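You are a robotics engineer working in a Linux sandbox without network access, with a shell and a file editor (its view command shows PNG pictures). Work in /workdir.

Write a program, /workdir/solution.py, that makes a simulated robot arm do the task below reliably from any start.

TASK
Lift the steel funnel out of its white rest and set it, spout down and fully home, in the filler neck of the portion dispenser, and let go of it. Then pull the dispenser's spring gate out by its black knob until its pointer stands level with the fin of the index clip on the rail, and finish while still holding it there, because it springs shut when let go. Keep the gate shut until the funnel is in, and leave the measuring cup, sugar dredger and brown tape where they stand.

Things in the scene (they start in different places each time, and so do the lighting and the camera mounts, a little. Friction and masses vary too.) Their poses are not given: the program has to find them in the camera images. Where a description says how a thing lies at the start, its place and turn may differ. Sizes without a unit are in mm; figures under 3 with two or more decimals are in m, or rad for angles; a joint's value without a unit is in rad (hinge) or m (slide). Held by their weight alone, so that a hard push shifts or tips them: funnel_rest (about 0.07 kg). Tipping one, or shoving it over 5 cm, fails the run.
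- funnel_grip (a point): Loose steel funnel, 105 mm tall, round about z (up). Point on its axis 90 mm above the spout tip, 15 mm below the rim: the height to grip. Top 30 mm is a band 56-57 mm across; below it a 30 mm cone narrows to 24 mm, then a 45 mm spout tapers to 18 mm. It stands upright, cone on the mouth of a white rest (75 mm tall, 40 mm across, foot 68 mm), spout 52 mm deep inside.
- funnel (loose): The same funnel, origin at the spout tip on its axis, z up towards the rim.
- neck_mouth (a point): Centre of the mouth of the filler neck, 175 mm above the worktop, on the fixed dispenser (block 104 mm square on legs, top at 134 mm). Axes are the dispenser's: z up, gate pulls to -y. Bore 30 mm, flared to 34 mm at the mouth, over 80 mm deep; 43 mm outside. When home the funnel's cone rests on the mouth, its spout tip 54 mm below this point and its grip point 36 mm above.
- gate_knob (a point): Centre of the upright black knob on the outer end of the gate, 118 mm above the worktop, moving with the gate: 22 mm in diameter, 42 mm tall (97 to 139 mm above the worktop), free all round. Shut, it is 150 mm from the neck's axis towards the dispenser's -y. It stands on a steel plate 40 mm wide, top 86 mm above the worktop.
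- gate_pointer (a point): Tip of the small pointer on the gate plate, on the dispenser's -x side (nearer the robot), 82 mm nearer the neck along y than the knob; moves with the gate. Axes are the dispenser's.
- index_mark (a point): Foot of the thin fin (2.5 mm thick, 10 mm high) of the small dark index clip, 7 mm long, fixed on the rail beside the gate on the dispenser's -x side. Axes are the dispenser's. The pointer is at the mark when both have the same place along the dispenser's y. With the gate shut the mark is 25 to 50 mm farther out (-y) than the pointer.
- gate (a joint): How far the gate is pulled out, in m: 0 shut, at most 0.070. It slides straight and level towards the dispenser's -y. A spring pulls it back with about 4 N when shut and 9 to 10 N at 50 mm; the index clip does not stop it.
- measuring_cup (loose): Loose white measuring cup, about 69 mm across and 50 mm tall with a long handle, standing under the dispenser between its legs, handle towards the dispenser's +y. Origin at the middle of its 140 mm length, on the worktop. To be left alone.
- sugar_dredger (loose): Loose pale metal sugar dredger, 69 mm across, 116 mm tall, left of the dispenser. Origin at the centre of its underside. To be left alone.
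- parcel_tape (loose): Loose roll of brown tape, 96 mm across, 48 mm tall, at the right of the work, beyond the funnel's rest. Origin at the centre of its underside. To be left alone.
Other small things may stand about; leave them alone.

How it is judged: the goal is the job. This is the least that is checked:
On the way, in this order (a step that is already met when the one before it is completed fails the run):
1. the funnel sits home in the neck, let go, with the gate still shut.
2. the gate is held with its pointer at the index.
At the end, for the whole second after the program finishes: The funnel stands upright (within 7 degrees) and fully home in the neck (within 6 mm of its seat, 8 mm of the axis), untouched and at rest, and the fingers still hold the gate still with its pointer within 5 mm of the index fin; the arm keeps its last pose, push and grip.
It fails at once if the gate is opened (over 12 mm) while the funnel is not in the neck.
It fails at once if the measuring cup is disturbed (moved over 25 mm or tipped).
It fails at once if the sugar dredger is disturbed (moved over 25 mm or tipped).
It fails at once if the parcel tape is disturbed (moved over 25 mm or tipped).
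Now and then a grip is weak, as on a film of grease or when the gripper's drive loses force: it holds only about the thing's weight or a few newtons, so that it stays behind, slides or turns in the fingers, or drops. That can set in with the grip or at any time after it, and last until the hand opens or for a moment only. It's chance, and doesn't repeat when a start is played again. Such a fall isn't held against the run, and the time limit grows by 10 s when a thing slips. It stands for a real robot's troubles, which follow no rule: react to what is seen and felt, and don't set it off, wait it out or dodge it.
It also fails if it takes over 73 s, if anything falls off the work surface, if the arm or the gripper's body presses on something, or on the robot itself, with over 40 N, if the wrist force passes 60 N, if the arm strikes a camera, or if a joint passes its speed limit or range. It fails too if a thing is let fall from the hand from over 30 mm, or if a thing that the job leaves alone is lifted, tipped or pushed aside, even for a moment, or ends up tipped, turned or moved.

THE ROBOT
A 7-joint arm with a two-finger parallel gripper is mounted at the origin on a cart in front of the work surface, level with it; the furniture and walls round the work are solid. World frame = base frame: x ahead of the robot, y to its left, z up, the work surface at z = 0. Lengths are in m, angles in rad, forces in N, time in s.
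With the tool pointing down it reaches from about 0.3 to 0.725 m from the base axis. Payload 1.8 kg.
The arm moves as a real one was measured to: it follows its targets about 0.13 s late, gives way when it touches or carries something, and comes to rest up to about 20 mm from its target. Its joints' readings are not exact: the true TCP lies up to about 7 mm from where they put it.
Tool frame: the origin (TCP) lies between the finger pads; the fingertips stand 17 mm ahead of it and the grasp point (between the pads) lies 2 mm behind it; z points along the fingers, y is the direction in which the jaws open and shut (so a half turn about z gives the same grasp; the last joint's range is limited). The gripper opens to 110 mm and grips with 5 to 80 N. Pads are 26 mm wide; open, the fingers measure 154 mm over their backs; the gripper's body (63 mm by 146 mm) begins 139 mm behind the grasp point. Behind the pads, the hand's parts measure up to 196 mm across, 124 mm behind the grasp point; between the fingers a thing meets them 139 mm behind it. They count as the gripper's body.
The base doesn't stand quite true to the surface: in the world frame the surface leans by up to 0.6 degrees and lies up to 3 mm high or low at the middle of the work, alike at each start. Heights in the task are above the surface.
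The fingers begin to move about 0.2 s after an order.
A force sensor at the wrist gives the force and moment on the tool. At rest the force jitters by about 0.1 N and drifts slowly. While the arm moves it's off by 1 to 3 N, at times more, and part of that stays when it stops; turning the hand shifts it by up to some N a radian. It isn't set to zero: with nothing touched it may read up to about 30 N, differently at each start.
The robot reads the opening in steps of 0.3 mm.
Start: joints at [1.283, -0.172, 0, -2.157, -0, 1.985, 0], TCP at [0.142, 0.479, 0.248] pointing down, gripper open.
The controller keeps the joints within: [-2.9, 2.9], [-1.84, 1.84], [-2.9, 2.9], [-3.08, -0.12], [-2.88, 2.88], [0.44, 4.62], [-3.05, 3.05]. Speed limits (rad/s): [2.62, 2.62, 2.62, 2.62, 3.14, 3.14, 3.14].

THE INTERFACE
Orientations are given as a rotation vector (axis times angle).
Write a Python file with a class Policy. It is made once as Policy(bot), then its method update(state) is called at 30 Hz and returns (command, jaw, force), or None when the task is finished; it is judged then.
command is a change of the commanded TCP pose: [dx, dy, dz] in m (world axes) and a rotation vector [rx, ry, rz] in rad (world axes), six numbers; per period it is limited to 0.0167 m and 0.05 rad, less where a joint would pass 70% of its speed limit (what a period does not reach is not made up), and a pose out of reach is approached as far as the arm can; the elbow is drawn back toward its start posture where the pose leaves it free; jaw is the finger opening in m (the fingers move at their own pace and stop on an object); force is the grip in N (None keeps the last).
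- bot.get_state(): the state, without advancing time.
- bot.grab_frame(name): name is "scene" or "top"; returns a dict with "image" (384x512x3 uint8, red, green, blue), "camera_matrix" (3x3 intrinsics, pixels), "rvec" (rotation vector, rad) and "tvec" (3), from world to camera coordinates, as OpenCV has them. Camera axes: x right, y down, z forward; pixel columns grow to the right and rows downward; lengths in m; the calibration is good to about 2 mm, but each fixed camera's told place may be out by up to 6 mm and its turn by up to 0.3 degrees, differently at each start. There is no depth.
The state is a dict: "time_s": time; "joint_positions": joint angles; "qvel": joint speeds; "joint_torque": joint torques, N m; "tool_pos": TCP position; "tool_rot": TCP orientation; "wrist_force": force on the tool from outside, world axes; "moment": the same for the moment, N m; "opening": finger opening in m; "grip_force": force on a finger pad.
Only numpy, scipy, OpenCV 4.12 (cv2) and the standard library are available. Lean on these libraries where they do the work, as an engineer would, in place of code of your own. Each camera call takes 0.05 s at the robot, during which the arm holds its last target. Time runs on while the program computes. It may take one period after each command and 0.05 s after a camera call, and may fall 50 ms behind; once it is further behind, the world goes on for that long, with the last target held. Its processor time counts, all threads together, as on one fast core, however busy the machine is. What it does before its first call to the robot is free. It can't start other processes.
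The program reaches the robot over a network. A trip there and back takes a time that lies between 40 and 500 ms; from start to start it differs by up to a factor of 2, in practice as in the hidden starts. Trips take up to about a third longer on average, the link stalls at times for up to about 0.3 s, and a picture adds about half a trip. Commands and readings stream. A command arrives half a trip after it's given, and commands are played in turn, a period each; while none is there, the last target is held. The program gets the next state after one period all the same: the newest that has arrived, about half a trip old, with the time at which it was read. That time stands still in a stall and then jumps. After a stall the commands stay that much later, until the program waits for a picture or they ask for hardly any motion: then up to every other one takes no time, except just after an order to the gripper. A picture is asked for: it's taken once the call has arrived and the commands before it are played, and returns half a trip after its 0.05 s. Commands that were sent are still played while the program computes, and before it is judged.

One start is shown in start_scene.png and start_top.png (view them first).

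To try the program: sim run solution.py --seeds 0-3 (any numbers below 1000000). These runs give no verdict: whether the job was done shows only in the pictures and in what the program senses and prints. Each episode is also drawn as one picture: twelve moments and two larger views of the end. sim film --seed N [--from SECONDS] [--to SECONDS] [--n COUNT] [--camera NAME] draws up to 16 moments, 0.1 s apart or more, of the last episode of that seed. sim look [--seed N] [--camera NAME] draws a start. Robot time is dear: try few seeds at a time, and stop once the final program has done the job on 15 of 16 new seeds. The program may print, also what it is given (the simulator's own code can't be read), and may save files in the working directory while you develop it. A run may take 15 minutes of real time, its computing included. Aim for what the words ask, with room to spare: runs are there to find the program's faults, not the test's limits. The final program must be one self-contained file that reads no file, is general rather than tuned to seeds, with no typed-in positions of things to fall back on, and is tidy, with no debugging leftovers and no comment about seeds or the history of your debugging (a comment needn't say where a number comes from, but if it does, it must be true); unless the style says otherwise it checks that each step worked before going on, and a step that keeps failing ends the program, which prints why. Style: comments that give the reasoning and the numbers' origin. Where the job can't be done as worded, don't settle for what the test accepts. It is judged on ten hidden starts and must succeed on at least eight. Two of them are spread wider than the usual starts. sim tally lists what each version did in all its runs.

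View /workdir/start_scene.png

View /workdir/start_top.png

```bash
cd /workdir; ls -la; sim --help; sim run --help; sim look --help; sim film --help; nproc; python3 -V
```

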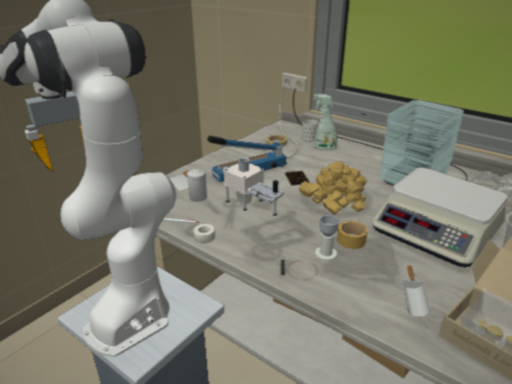

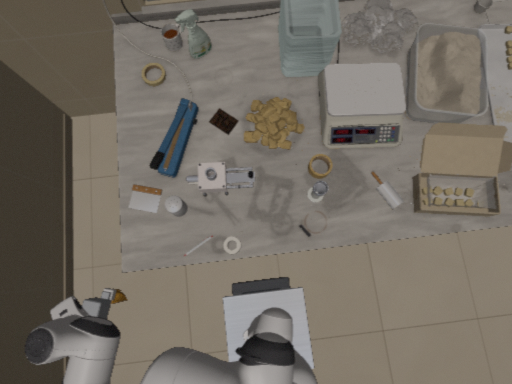

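```text
total 488
drwxr-xr-x  3 agent agent   4096 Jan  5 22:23 .
drwxr-xr-x 23 root  root    4096 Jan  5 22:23 ..
drwxr-xr-x  2 agent agent   4096 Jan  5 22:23 pics
-rw-r--r--  1 agent agent 230022 Jan  1  1970 start_scene.png
-rw-r--r--  1 agent agent 250939 Jan  1  1970 start_top.png
usage: sim [-h] {run,look,film,tally} ...

positional arguments:
  {run,look,film,tally}

options:
  -h, --help            show this help message and exit
usage: sim run [-h] [--seeds SEEDS] [--film] program

positional arguments:
  program

options:
  -h, --help     show this help message and exit
  --seeds SEEDS
  --film
usage: sim look [-h] [--seed SEED] [--camera CAMERA]

options:
  -h, --help       show this help message and exit
  --seed SEED
  --camera CAMERA
usage: sim film [-h] [--seed SEED] [--from START] [--to STOP] [--n N]
                [--camera CAMERA]

options:
  -h, --help       show this help message and exit
  --seed SEED
  --from START
  --to STOP
  --n N
  --camera CAMERA
4
Python 3.13.15
```

```bash
cd /workdir; mkdir -p data; cat > grab.py <<'E'
import numpy as np, pickle, time, os
class Policy:
    def __init__(s,bot):
        s.bot=bot
    def update(s,st):
        d={'state':st}
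        for n in ('scene','top'):
            d[n]=[s.bot.grab_frame(n) for _ in range(2)]
        print(s.bot.get_state())
        for n in ('scene','top'): print({k:v for k,v in d[n][0].items() if k!='image'})
        fn='/workdir/data/g%d.pkl'%time.time_ns()
        print(fn)
        pickle.dump(d,open(fn,'wb'))
        return None
E
time sim run grab.py --seeds 0-1; ls -la data pics; sim look --seed 2; sim tally
```

```text
seed 0: ran (2.18 s)
  peaks (forces smoothed over 0.04 s; joint_speed as a share of its limit): {'wrist_N': 0.04, 'joint_speed': 0.0}
  printed:
    {'time_s': 0.8083, 'joint_positions': array([ 1.28300111e+00, -1.72067716e-01, -6.86220776e-05, -2.15803815e+00,
           -1.77765193e-05,  1.98516552e+00,  6.29705711e-06]), 'qvel': array([-1.65392792e-04,  9.63503508e-04,  5.32750883e-04,  2.35684150e-04,
            8.84465879e-05,  1.15441491e-03,  1.53265617e-04]), 'joint_torque': array([ 7.46663042e-02, -2.71771728e+01,  2.74423204e-03,  2.52017512e+01,
            7.58937720e-01,  2.66963133e+00, -9.55986658e-02]), 'tool_pos': array([0.14183151, 0.47900685, 0.24769369]), 'tool_rot': array([ 2.51671385e+00,  1.87954943e+00, -1.00861236e-03]), 'wrist_force': array([  7.54702512,  14.60930818, -24.667324  ]), 'moment': array([ 0.37432362, -0.45368704, -0.16060163]), 'grip_force': 0.0, 'opening': 0.110484}
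    {'camera_matrix': array([[428.54824265,   0.        , 260.93363924],
           [  0.        , 428.54824265, 196.49496344],
           [  0.        ,   0.        ,   1.        ]]), 'rvec': array([ 1.9044944 , -0.98066259,  0.52827301]), 'tvec': array([-0.30814294,  0.31038697,  1.15378347])}
    {'camera_matrix': array([[346.66465509,   0.        , 256.16951187],
           [  0.        , 346.66465509, 192.3973378 ],
           [  0.        ,   0.        ,   1.        ]]), 'rvec': array([ 2.11939831, -2.11382162,  0.21237692]), 'tvec': array([0.01205015, 0.54107628, 1.33125688])}
    /workdir/data/g1799187885752263856.pkl
seed 1: ran (2.16 s)
  peaks (forces smoothed over 0.04 s; joint_speed as a share of its limit): {'wrist_N': 0.04, 'joint_speed': 0.0}
  printed:
    {'time_s': 0.8083, 'joint_positions': array([ 1.28299310e+00, -1.72073794e-01, -5.86118471e-05, -2.15804049e+00,
            1.98979281e-06,  1.98517184e+00, -4.47757564e-06]), 'qvel': array([-0.00038628,  0.0003967 ,  0.00170276, -0.00020874,  0.00044797,
            0.00062865, -0.00032015]), 'joint_torque': array([  0.04887615, -27.15427408,  -0.09751168,  25.26461758,
             0.7100298 ,   2.66876328,  -0.10212123]), 'tool_pos': array([0.14182616, 0.47901015, 0.24769617]), 'tool_rot': array([ 2.51672480e+00,  1.87956674e+00, -1.01136435e-03]), 'wrist_force': array([  2.28567791, -13.83444382,  -6.33924748]), 'moment': array([-0.14955794,  0.06329911, -0.16380935]), 'grip_force': 0.0, 'opening': 0.110484}
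    {'camera_matrix': array([[428.54824265,   0.        , 260.93363924],
           [  0.        , 428.54824265, 196.49496344],
           [  0.        ,   0.        ,   1.        ]]), 'rvec': array([ 1.91647389, -0.95591129,  0.54854578]), 'tvec': array([-0.31487129,  0.32071532,  1.13226427])}
    {'camera_matrix': array([[346.66465509,   0.        , 256.16951187],
           [  0.        , 346.66465509, 192.3973378 ],
           [  0.        ,   0.        ,   1.        ]]), 'rvec': array([ 2.11108237, -2.15137792,  0.1906184 ]), 'tvec': array([0.00577578, 0.50724048, 1.33971626])}
    /workdir/data/g1799187885648903102.pkl
2 run
data:
total 4624
drwxr-xr-x 2 agent agent    4096 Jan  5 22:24 .
drwxr-xr-x 4 agent agent    4096 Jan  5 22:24 ..
-rw-r--r-- 1 agent agent 2361224 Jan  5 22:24 g1799187885648903102.pkl
-rw-r--r-- 1 agent agent 2361224 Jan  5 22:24 g1799187885752263856.pkl

pics:
total 8
drwxr-xr-x 2 agent agent 4096 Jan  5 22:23 .
drwxr-xr-x 4 agent agent 4096 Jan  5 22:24 ..
picture: /workdir/pics/look_1.png
version 1, grab.py: 2 runs, on seeds 0-1; peak wrist force 0 N, highest fall 0 mm, largest shift of a thing to be left alone 0 mm
The program as it stands hasn't run.

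real	0m6.596s
user	0m0.020s
sys	0m0.004s
```

```bash
cd /workdir; mv data/g1799187885752263856.pkl data/s0.pkl; mv data/g1799187885648903102.pkl data/s1.pkl
cat > getstarts.sh <<'E'
sim run grab.py --seeds $1 | awk '/^seed/{s=$2; sub(":","",s); print} /workdir\/data/{system("mv " $1 " data/s" s ".pkl")}'
E
bash getstarts.sh 2-11
cat > util.py <<'E'
import numpy as np, cv2, pickle
def load(s): return pickle.load(open(f'/workdir/data/s{s}.pkl','rb'))
def proj(f,P):
    return cv2.projectPoints(np.array(P,float).reshape(-1,3),f['rvec'],f['tvec'],f['camera_matrix'],None)[0].reshape(-1,2)
def campos(f):
    R=cv2.Rodrigues(f['rvec'])[0]; return -R.T@f['tvec']
def crop(im,x0,y0,w,h,k,interp=cv2.INTER_CUBIC):
    return cv2.resize(im[y0:y0+h,x0:x0+w,::-1],None,fx=k,fy=k,interpolation=interp)
def grid(L,c):
    L=list(L)
    while len(L)%c: L.append(np.zeros_like(L[0]))
    return np.vstack([np.hstack(L[i:i+c]) for i in range(0,len(L),c)])
E
python3 -c "
from util import *
D=[load(s) for s in range(12)]
for d in D: print(campos(d['top'][0]),campos(d['scene'][0]), (d['top'][0]['image'].astype(float)-d['top'][1]['image']).std())
cv2.imwrite('pics/a.png',grid([crop(d['top'][0]['image'],140,110,240,150,2) for d in D],3))
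cv2.imwrite('pics/b.png',grid([crop(d['scene'][0]['image'],160,130,240,150,2) for d in D],3))
d=D[0]
cv2.imwrite('pics/c.png',grid([crop(d['top'][0]['image'],170,140,180,80,8),crop(d['scene'][0]['image'],190,145,180,120,8)],1))
"
```

View /workdir/pics/a.png

View /workdir/pics/b.png

View /workdir/pics/c.png

```text
seed 2: ran (2.18 s)
seed 3: ran (2.11 s)
seed 4: ran (1.93 s)
seed 5: ran (2.13 s)
seed 6: ran (1.88 s)
seed 7: ran (2.19 s)
seed 8: ran (2.04 s)
seed 9: ran (1.89 s)
seed 10: ran (2.01 s)
seed 11: ran (1.97 s)
[0.26634678 0.01368179 1.4120998 ] [-0.47977579 -0.76706831  0.83900526] 1.3422860464371738
[0.26613676 0.0029991  1.40759659] [-0.46361298 -0.74868824  0.84175622] 1.3645919513549905
[ 0.25232041 -0.0045762   1.43641013] [-0.48446702 -0.76738338  0.84758257] 1.4215086125794831
[ 0.26758621 -0.00499342  1.43137299] [-0.47492716 -0.75571479  0.85189632] 1.3646988192285787
[0.26803173 0.00220309 1.40412748] [-0.46899776 -0.74427227  0.86315018] 1.4389428850861952
[0.24132396 0.00171358 1.43544438] [-0.47477257 -0.73904075  0.8415566 ] 1.454944086573299
[ 0.24922179 -0.01620962  1.43265164] [-0.46226334 -0.73859366  0.86515395] 1.4368424338370016
[0.26687295 0.01323488 1.40321479] [-0.49296708 -0.76044896  0.83727708] 1.4159148617608526
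[0.24159567 0.00845543 1.42657419] [-0.49503511 -0.75002015  0.8600035 ] 1.4240105931596982
[ 0.23815728 -0.00320784  1.43365783] [-0.48261722 -0.7352167   0.83905273] 1.4475499529368683
[ 0.25526489 -0.0023862   1.43791932] [-0.49293675 -0.74591133  0.83788103] 1.2635539709902128
[ 2.43670396e-01 -8.37978030e-05  1.40545328e+00] [-0.49253648 -0.74336666  0.85992664] 1.4474103862703993
```

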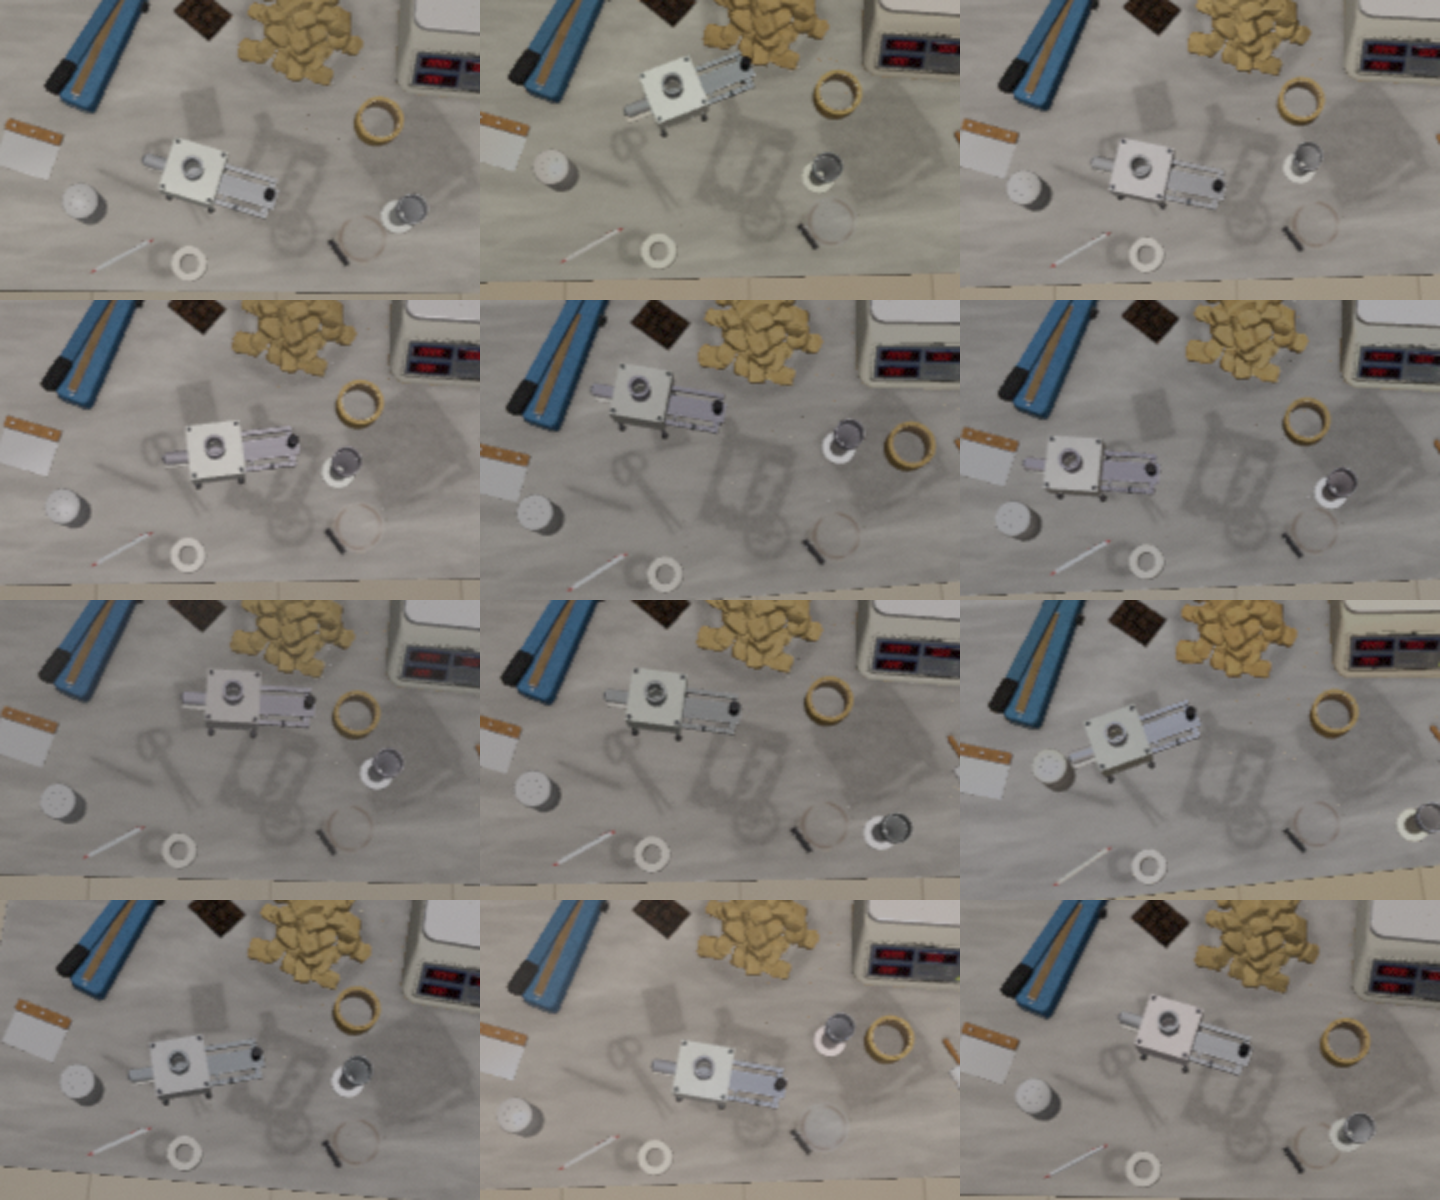

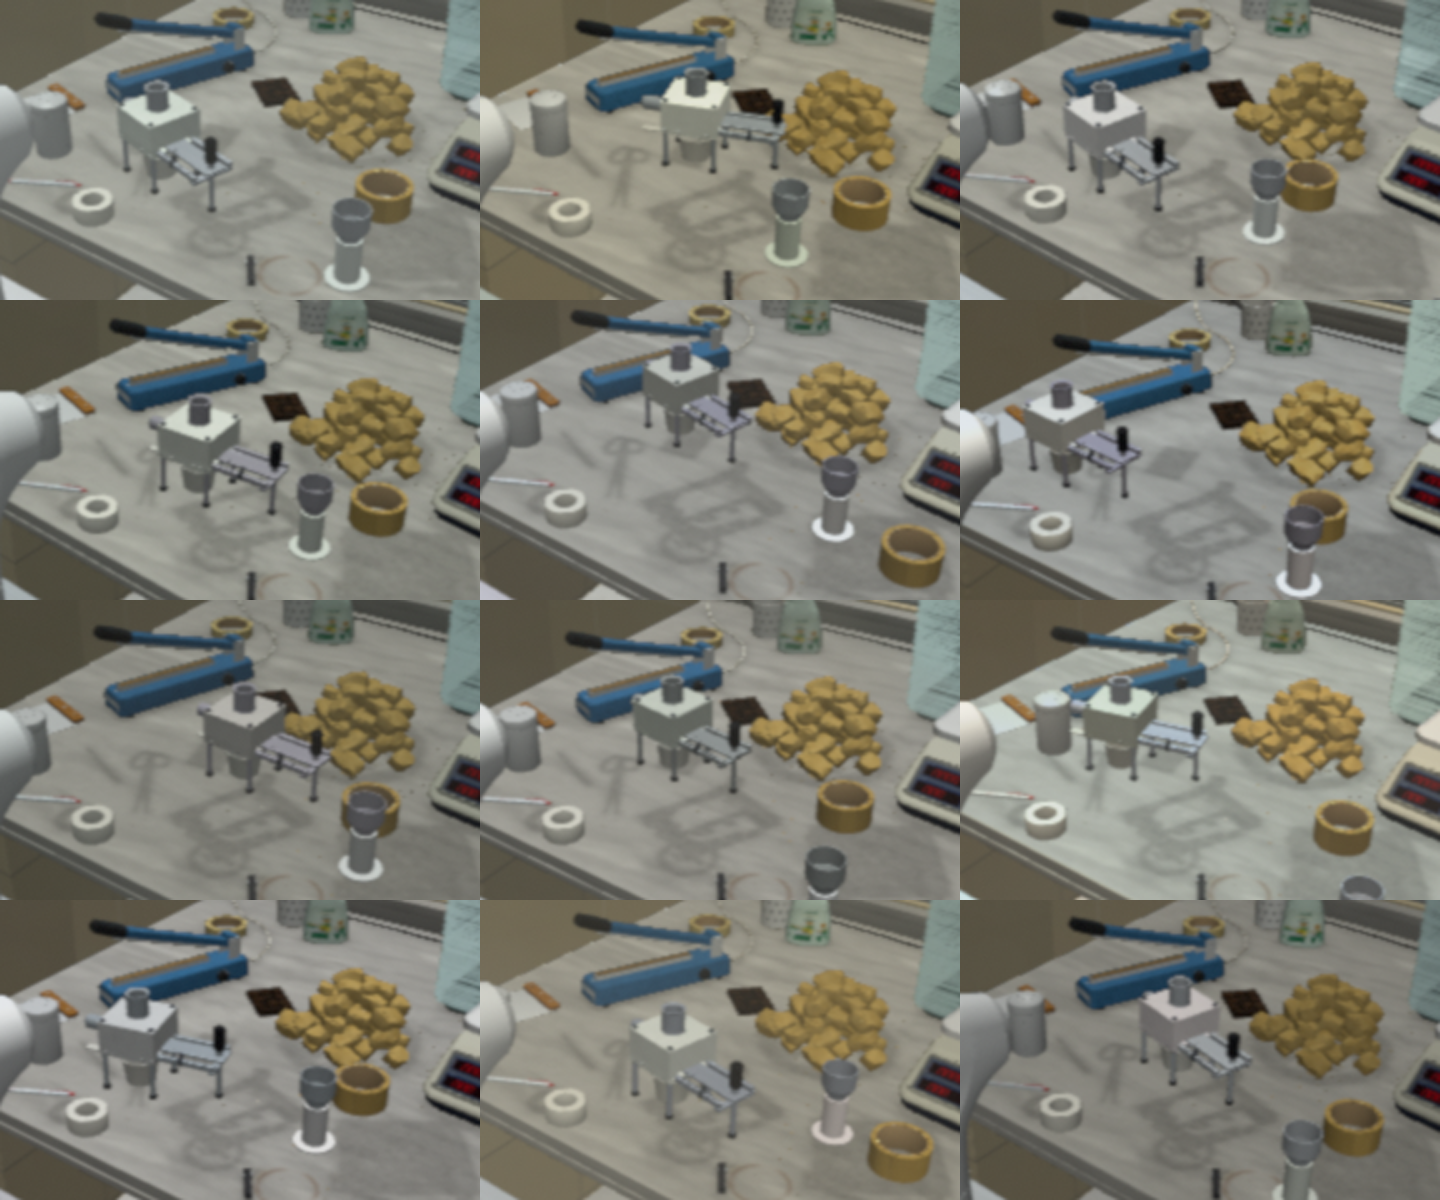

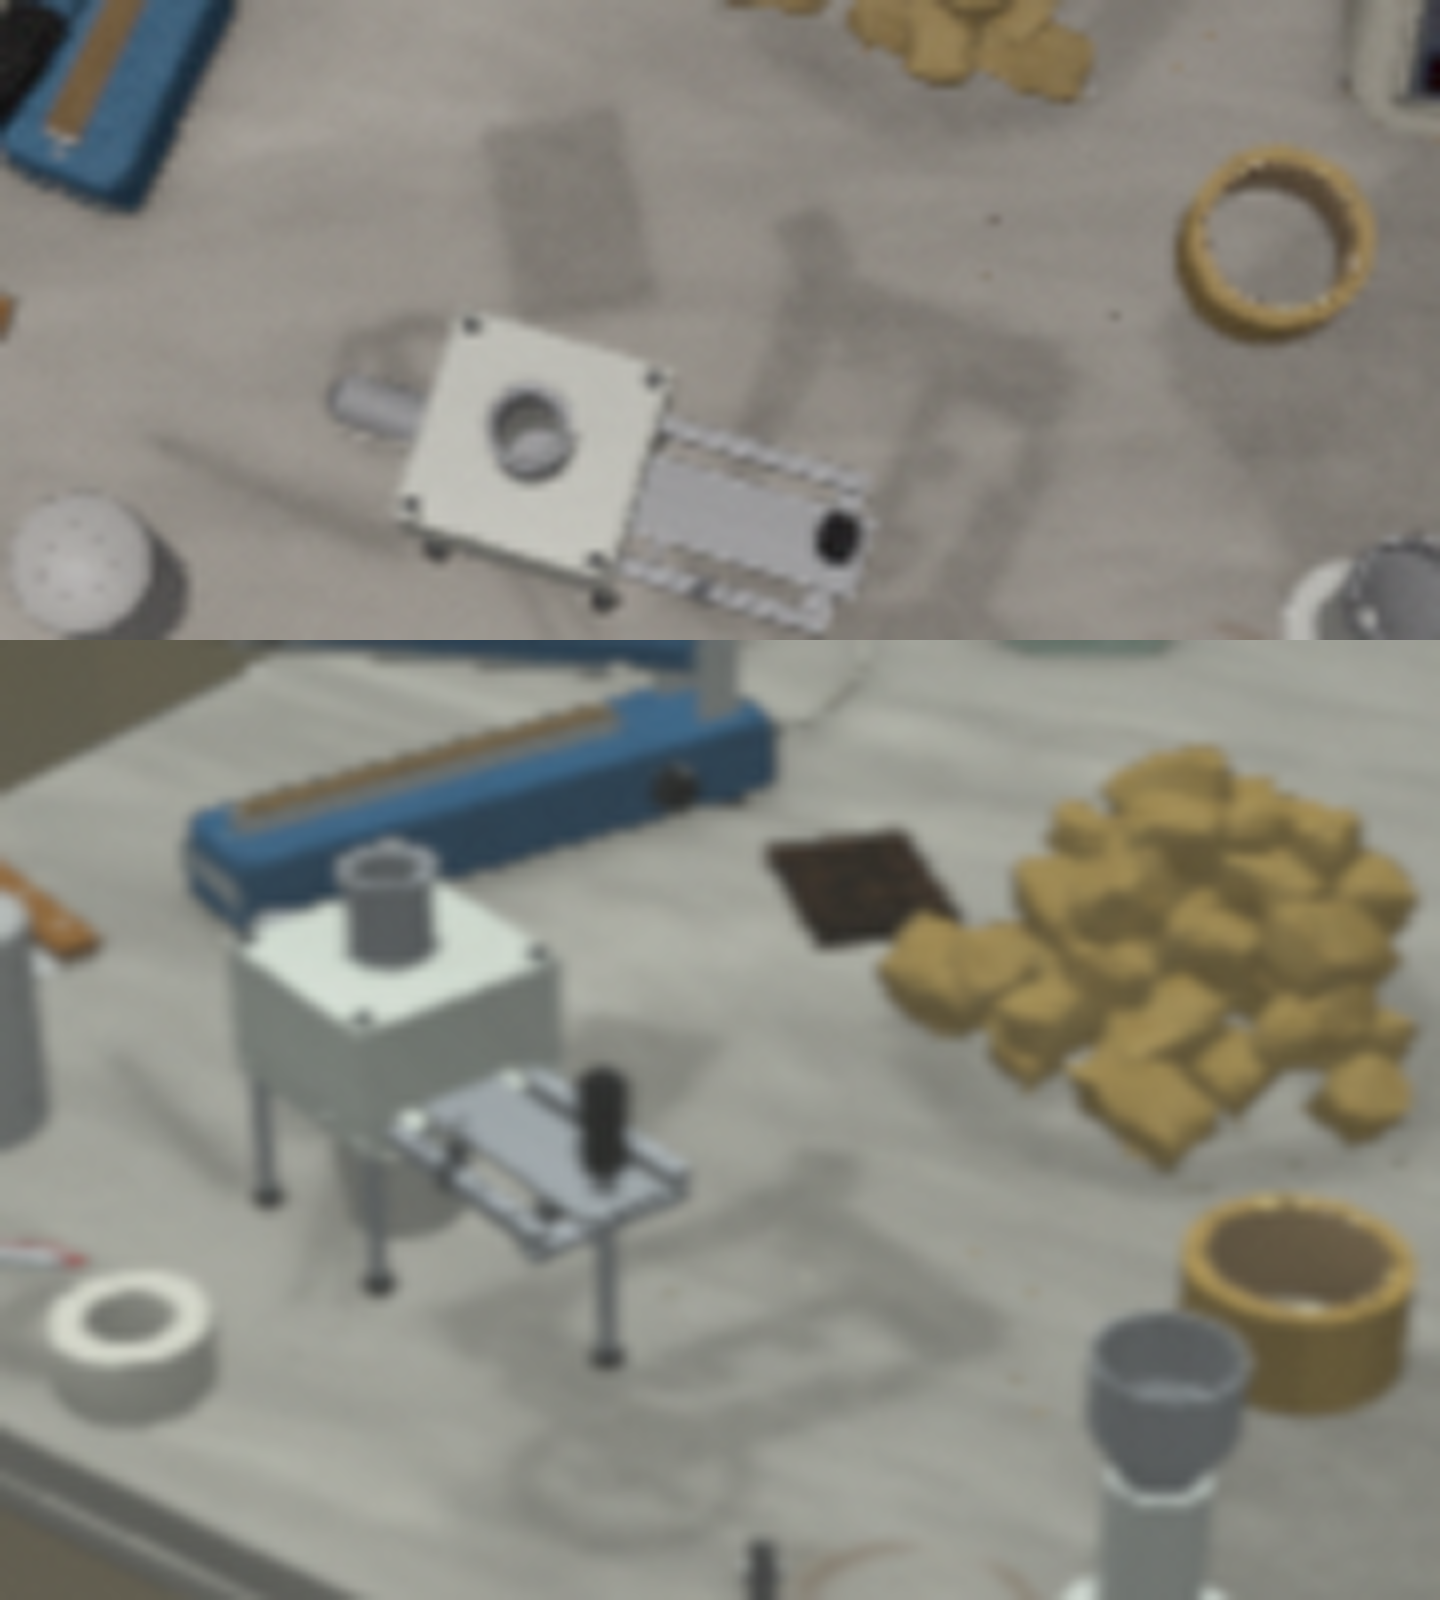

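```bash
cd /workdir; ls pics; python3 -c "
import cv2; print(cv2.imread('pics/look_1.png').shape)"
cat > coarse.py <<'E'
from util import *
import time
def ortho(f,o,yaw,z,xr,yr,res,img=None):
    xs=np.arange(xr[0],xr[1],res); ys=np.arange(yr[0],yr[1],res)
    X,Y=np.meshgrid(xs,ys,indexing='ij'); c,s=np.cos(yaw),np.sin(yaw)
    P=np.stack([o[0]+c*X-s*Y,o[1]+s*X+c*Y,0*X+z],-1)
    R=cv2.Rodrigues(f['rvec'])[0]; Q=(P@R.T+f['tvec'])@f['camera_matrix'].T
    uv=(Q[...,:2]/Q[...,2:]).astype(np.float32)
    return cv2.remap(f['image'] if img is None else img,uv,None,cv2.INTER_CUBIC),xs,ys
def coarse(f):
    g=np.log(f['image'].astype(np.float32).mean(2)+20)
    O,xs,ys=ortho(f,(0,0),0,.134,(.15,.95),(-.45,.6),.003,g)
    a=np.arange(-60,61)*.003; X,Y=np.meshgrid(a,a,indexing='ij'); best=(-1,)
    for yaw in np.radians(np.arange(-40,41,2)):
        c,s=np.cos(yaw),np.sin(yaw); x=c*X+s*Y; y=-s*X+c*Y
        r=np.hypot(x,y); q=np.maximum(abs(x),abs(y)); k=np.hypot(x,y+.15)
        n=lambda m:(m/m.sum()).astype(np.float32)
        top=n((q<.05)&(r>.028))
        S=[cv2.filter2D(O,-1,K) for K in (top-n((q>.055)&(q<.065)),top-n(r<.021),n((k>.015)&(k<.022))-n(k<.01))]
        S=np.prod(np.maximum(S,0),0); i,j=np.unravel_index(S.argmax(),S.shape)
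        if S[i,j]>best[0]: best=(S[i,j],xs[i],ys[j],yaw)
    return best
if __name__=='__main__':
    L=[];M=[];P={}
    for s in range(12):
        d=load(s); b=coarse(d['top'][0]); print(s,np.round(b,3)); P[s]=b[1:]
        f=d['scene'][0]; u=proj(f,[b[1]+.06*np.sin(b[3]),b[2]-.06,.09])[0].astype(int)
        M.append(crop(f['image'],u[0]-38,u[1]-33,76,66,7))
        f=d['top'][0]; u=proj(f,[b[1]+.04*np.sin(b[3]),b[2]-.04,.09])[0].astype(int)
        L.append(crop(f['image'],u[0]-38,u[1]-25,76,50,7))
    pickle.dump(P,open('data/coarse.pkl','wb'))
    cv2.imwrite('pics/a.png',grid(L,3));cv2.imwrite('pics/b.png',grid(M,3))
E
python3 coarse.py
```

View /workdir/pics/a.png

View /workdir/pics/b.png

```text
a.png
b.png
c.png
look_1.png
(384, 512, 3)
0 [ 0.114  0.516  0.09  -0.314]
1 [0.179 0.642 0.072 0.314]
2 [ 0.121  0.507  0.102 -0.244]
3 [0.111 0.54  0.036 0.07 ]
4 [ 0.111  0.687  0.12  -0.314]
5 [ 0.105  0.531  0.228 -0.14 ]
6 [ 0.06   0.639 -0.003 -0.07 ]
7 [ 0.099  0.636  0.084 -0.175]
8 [0.093 0.591 0.129 0.209]
9 [0.086 0.51  0.12  0.209]
10 [ 0.063  0.501  0.    -0.209]
11 [ 0.165  0.6    0.051 -0.314]
```

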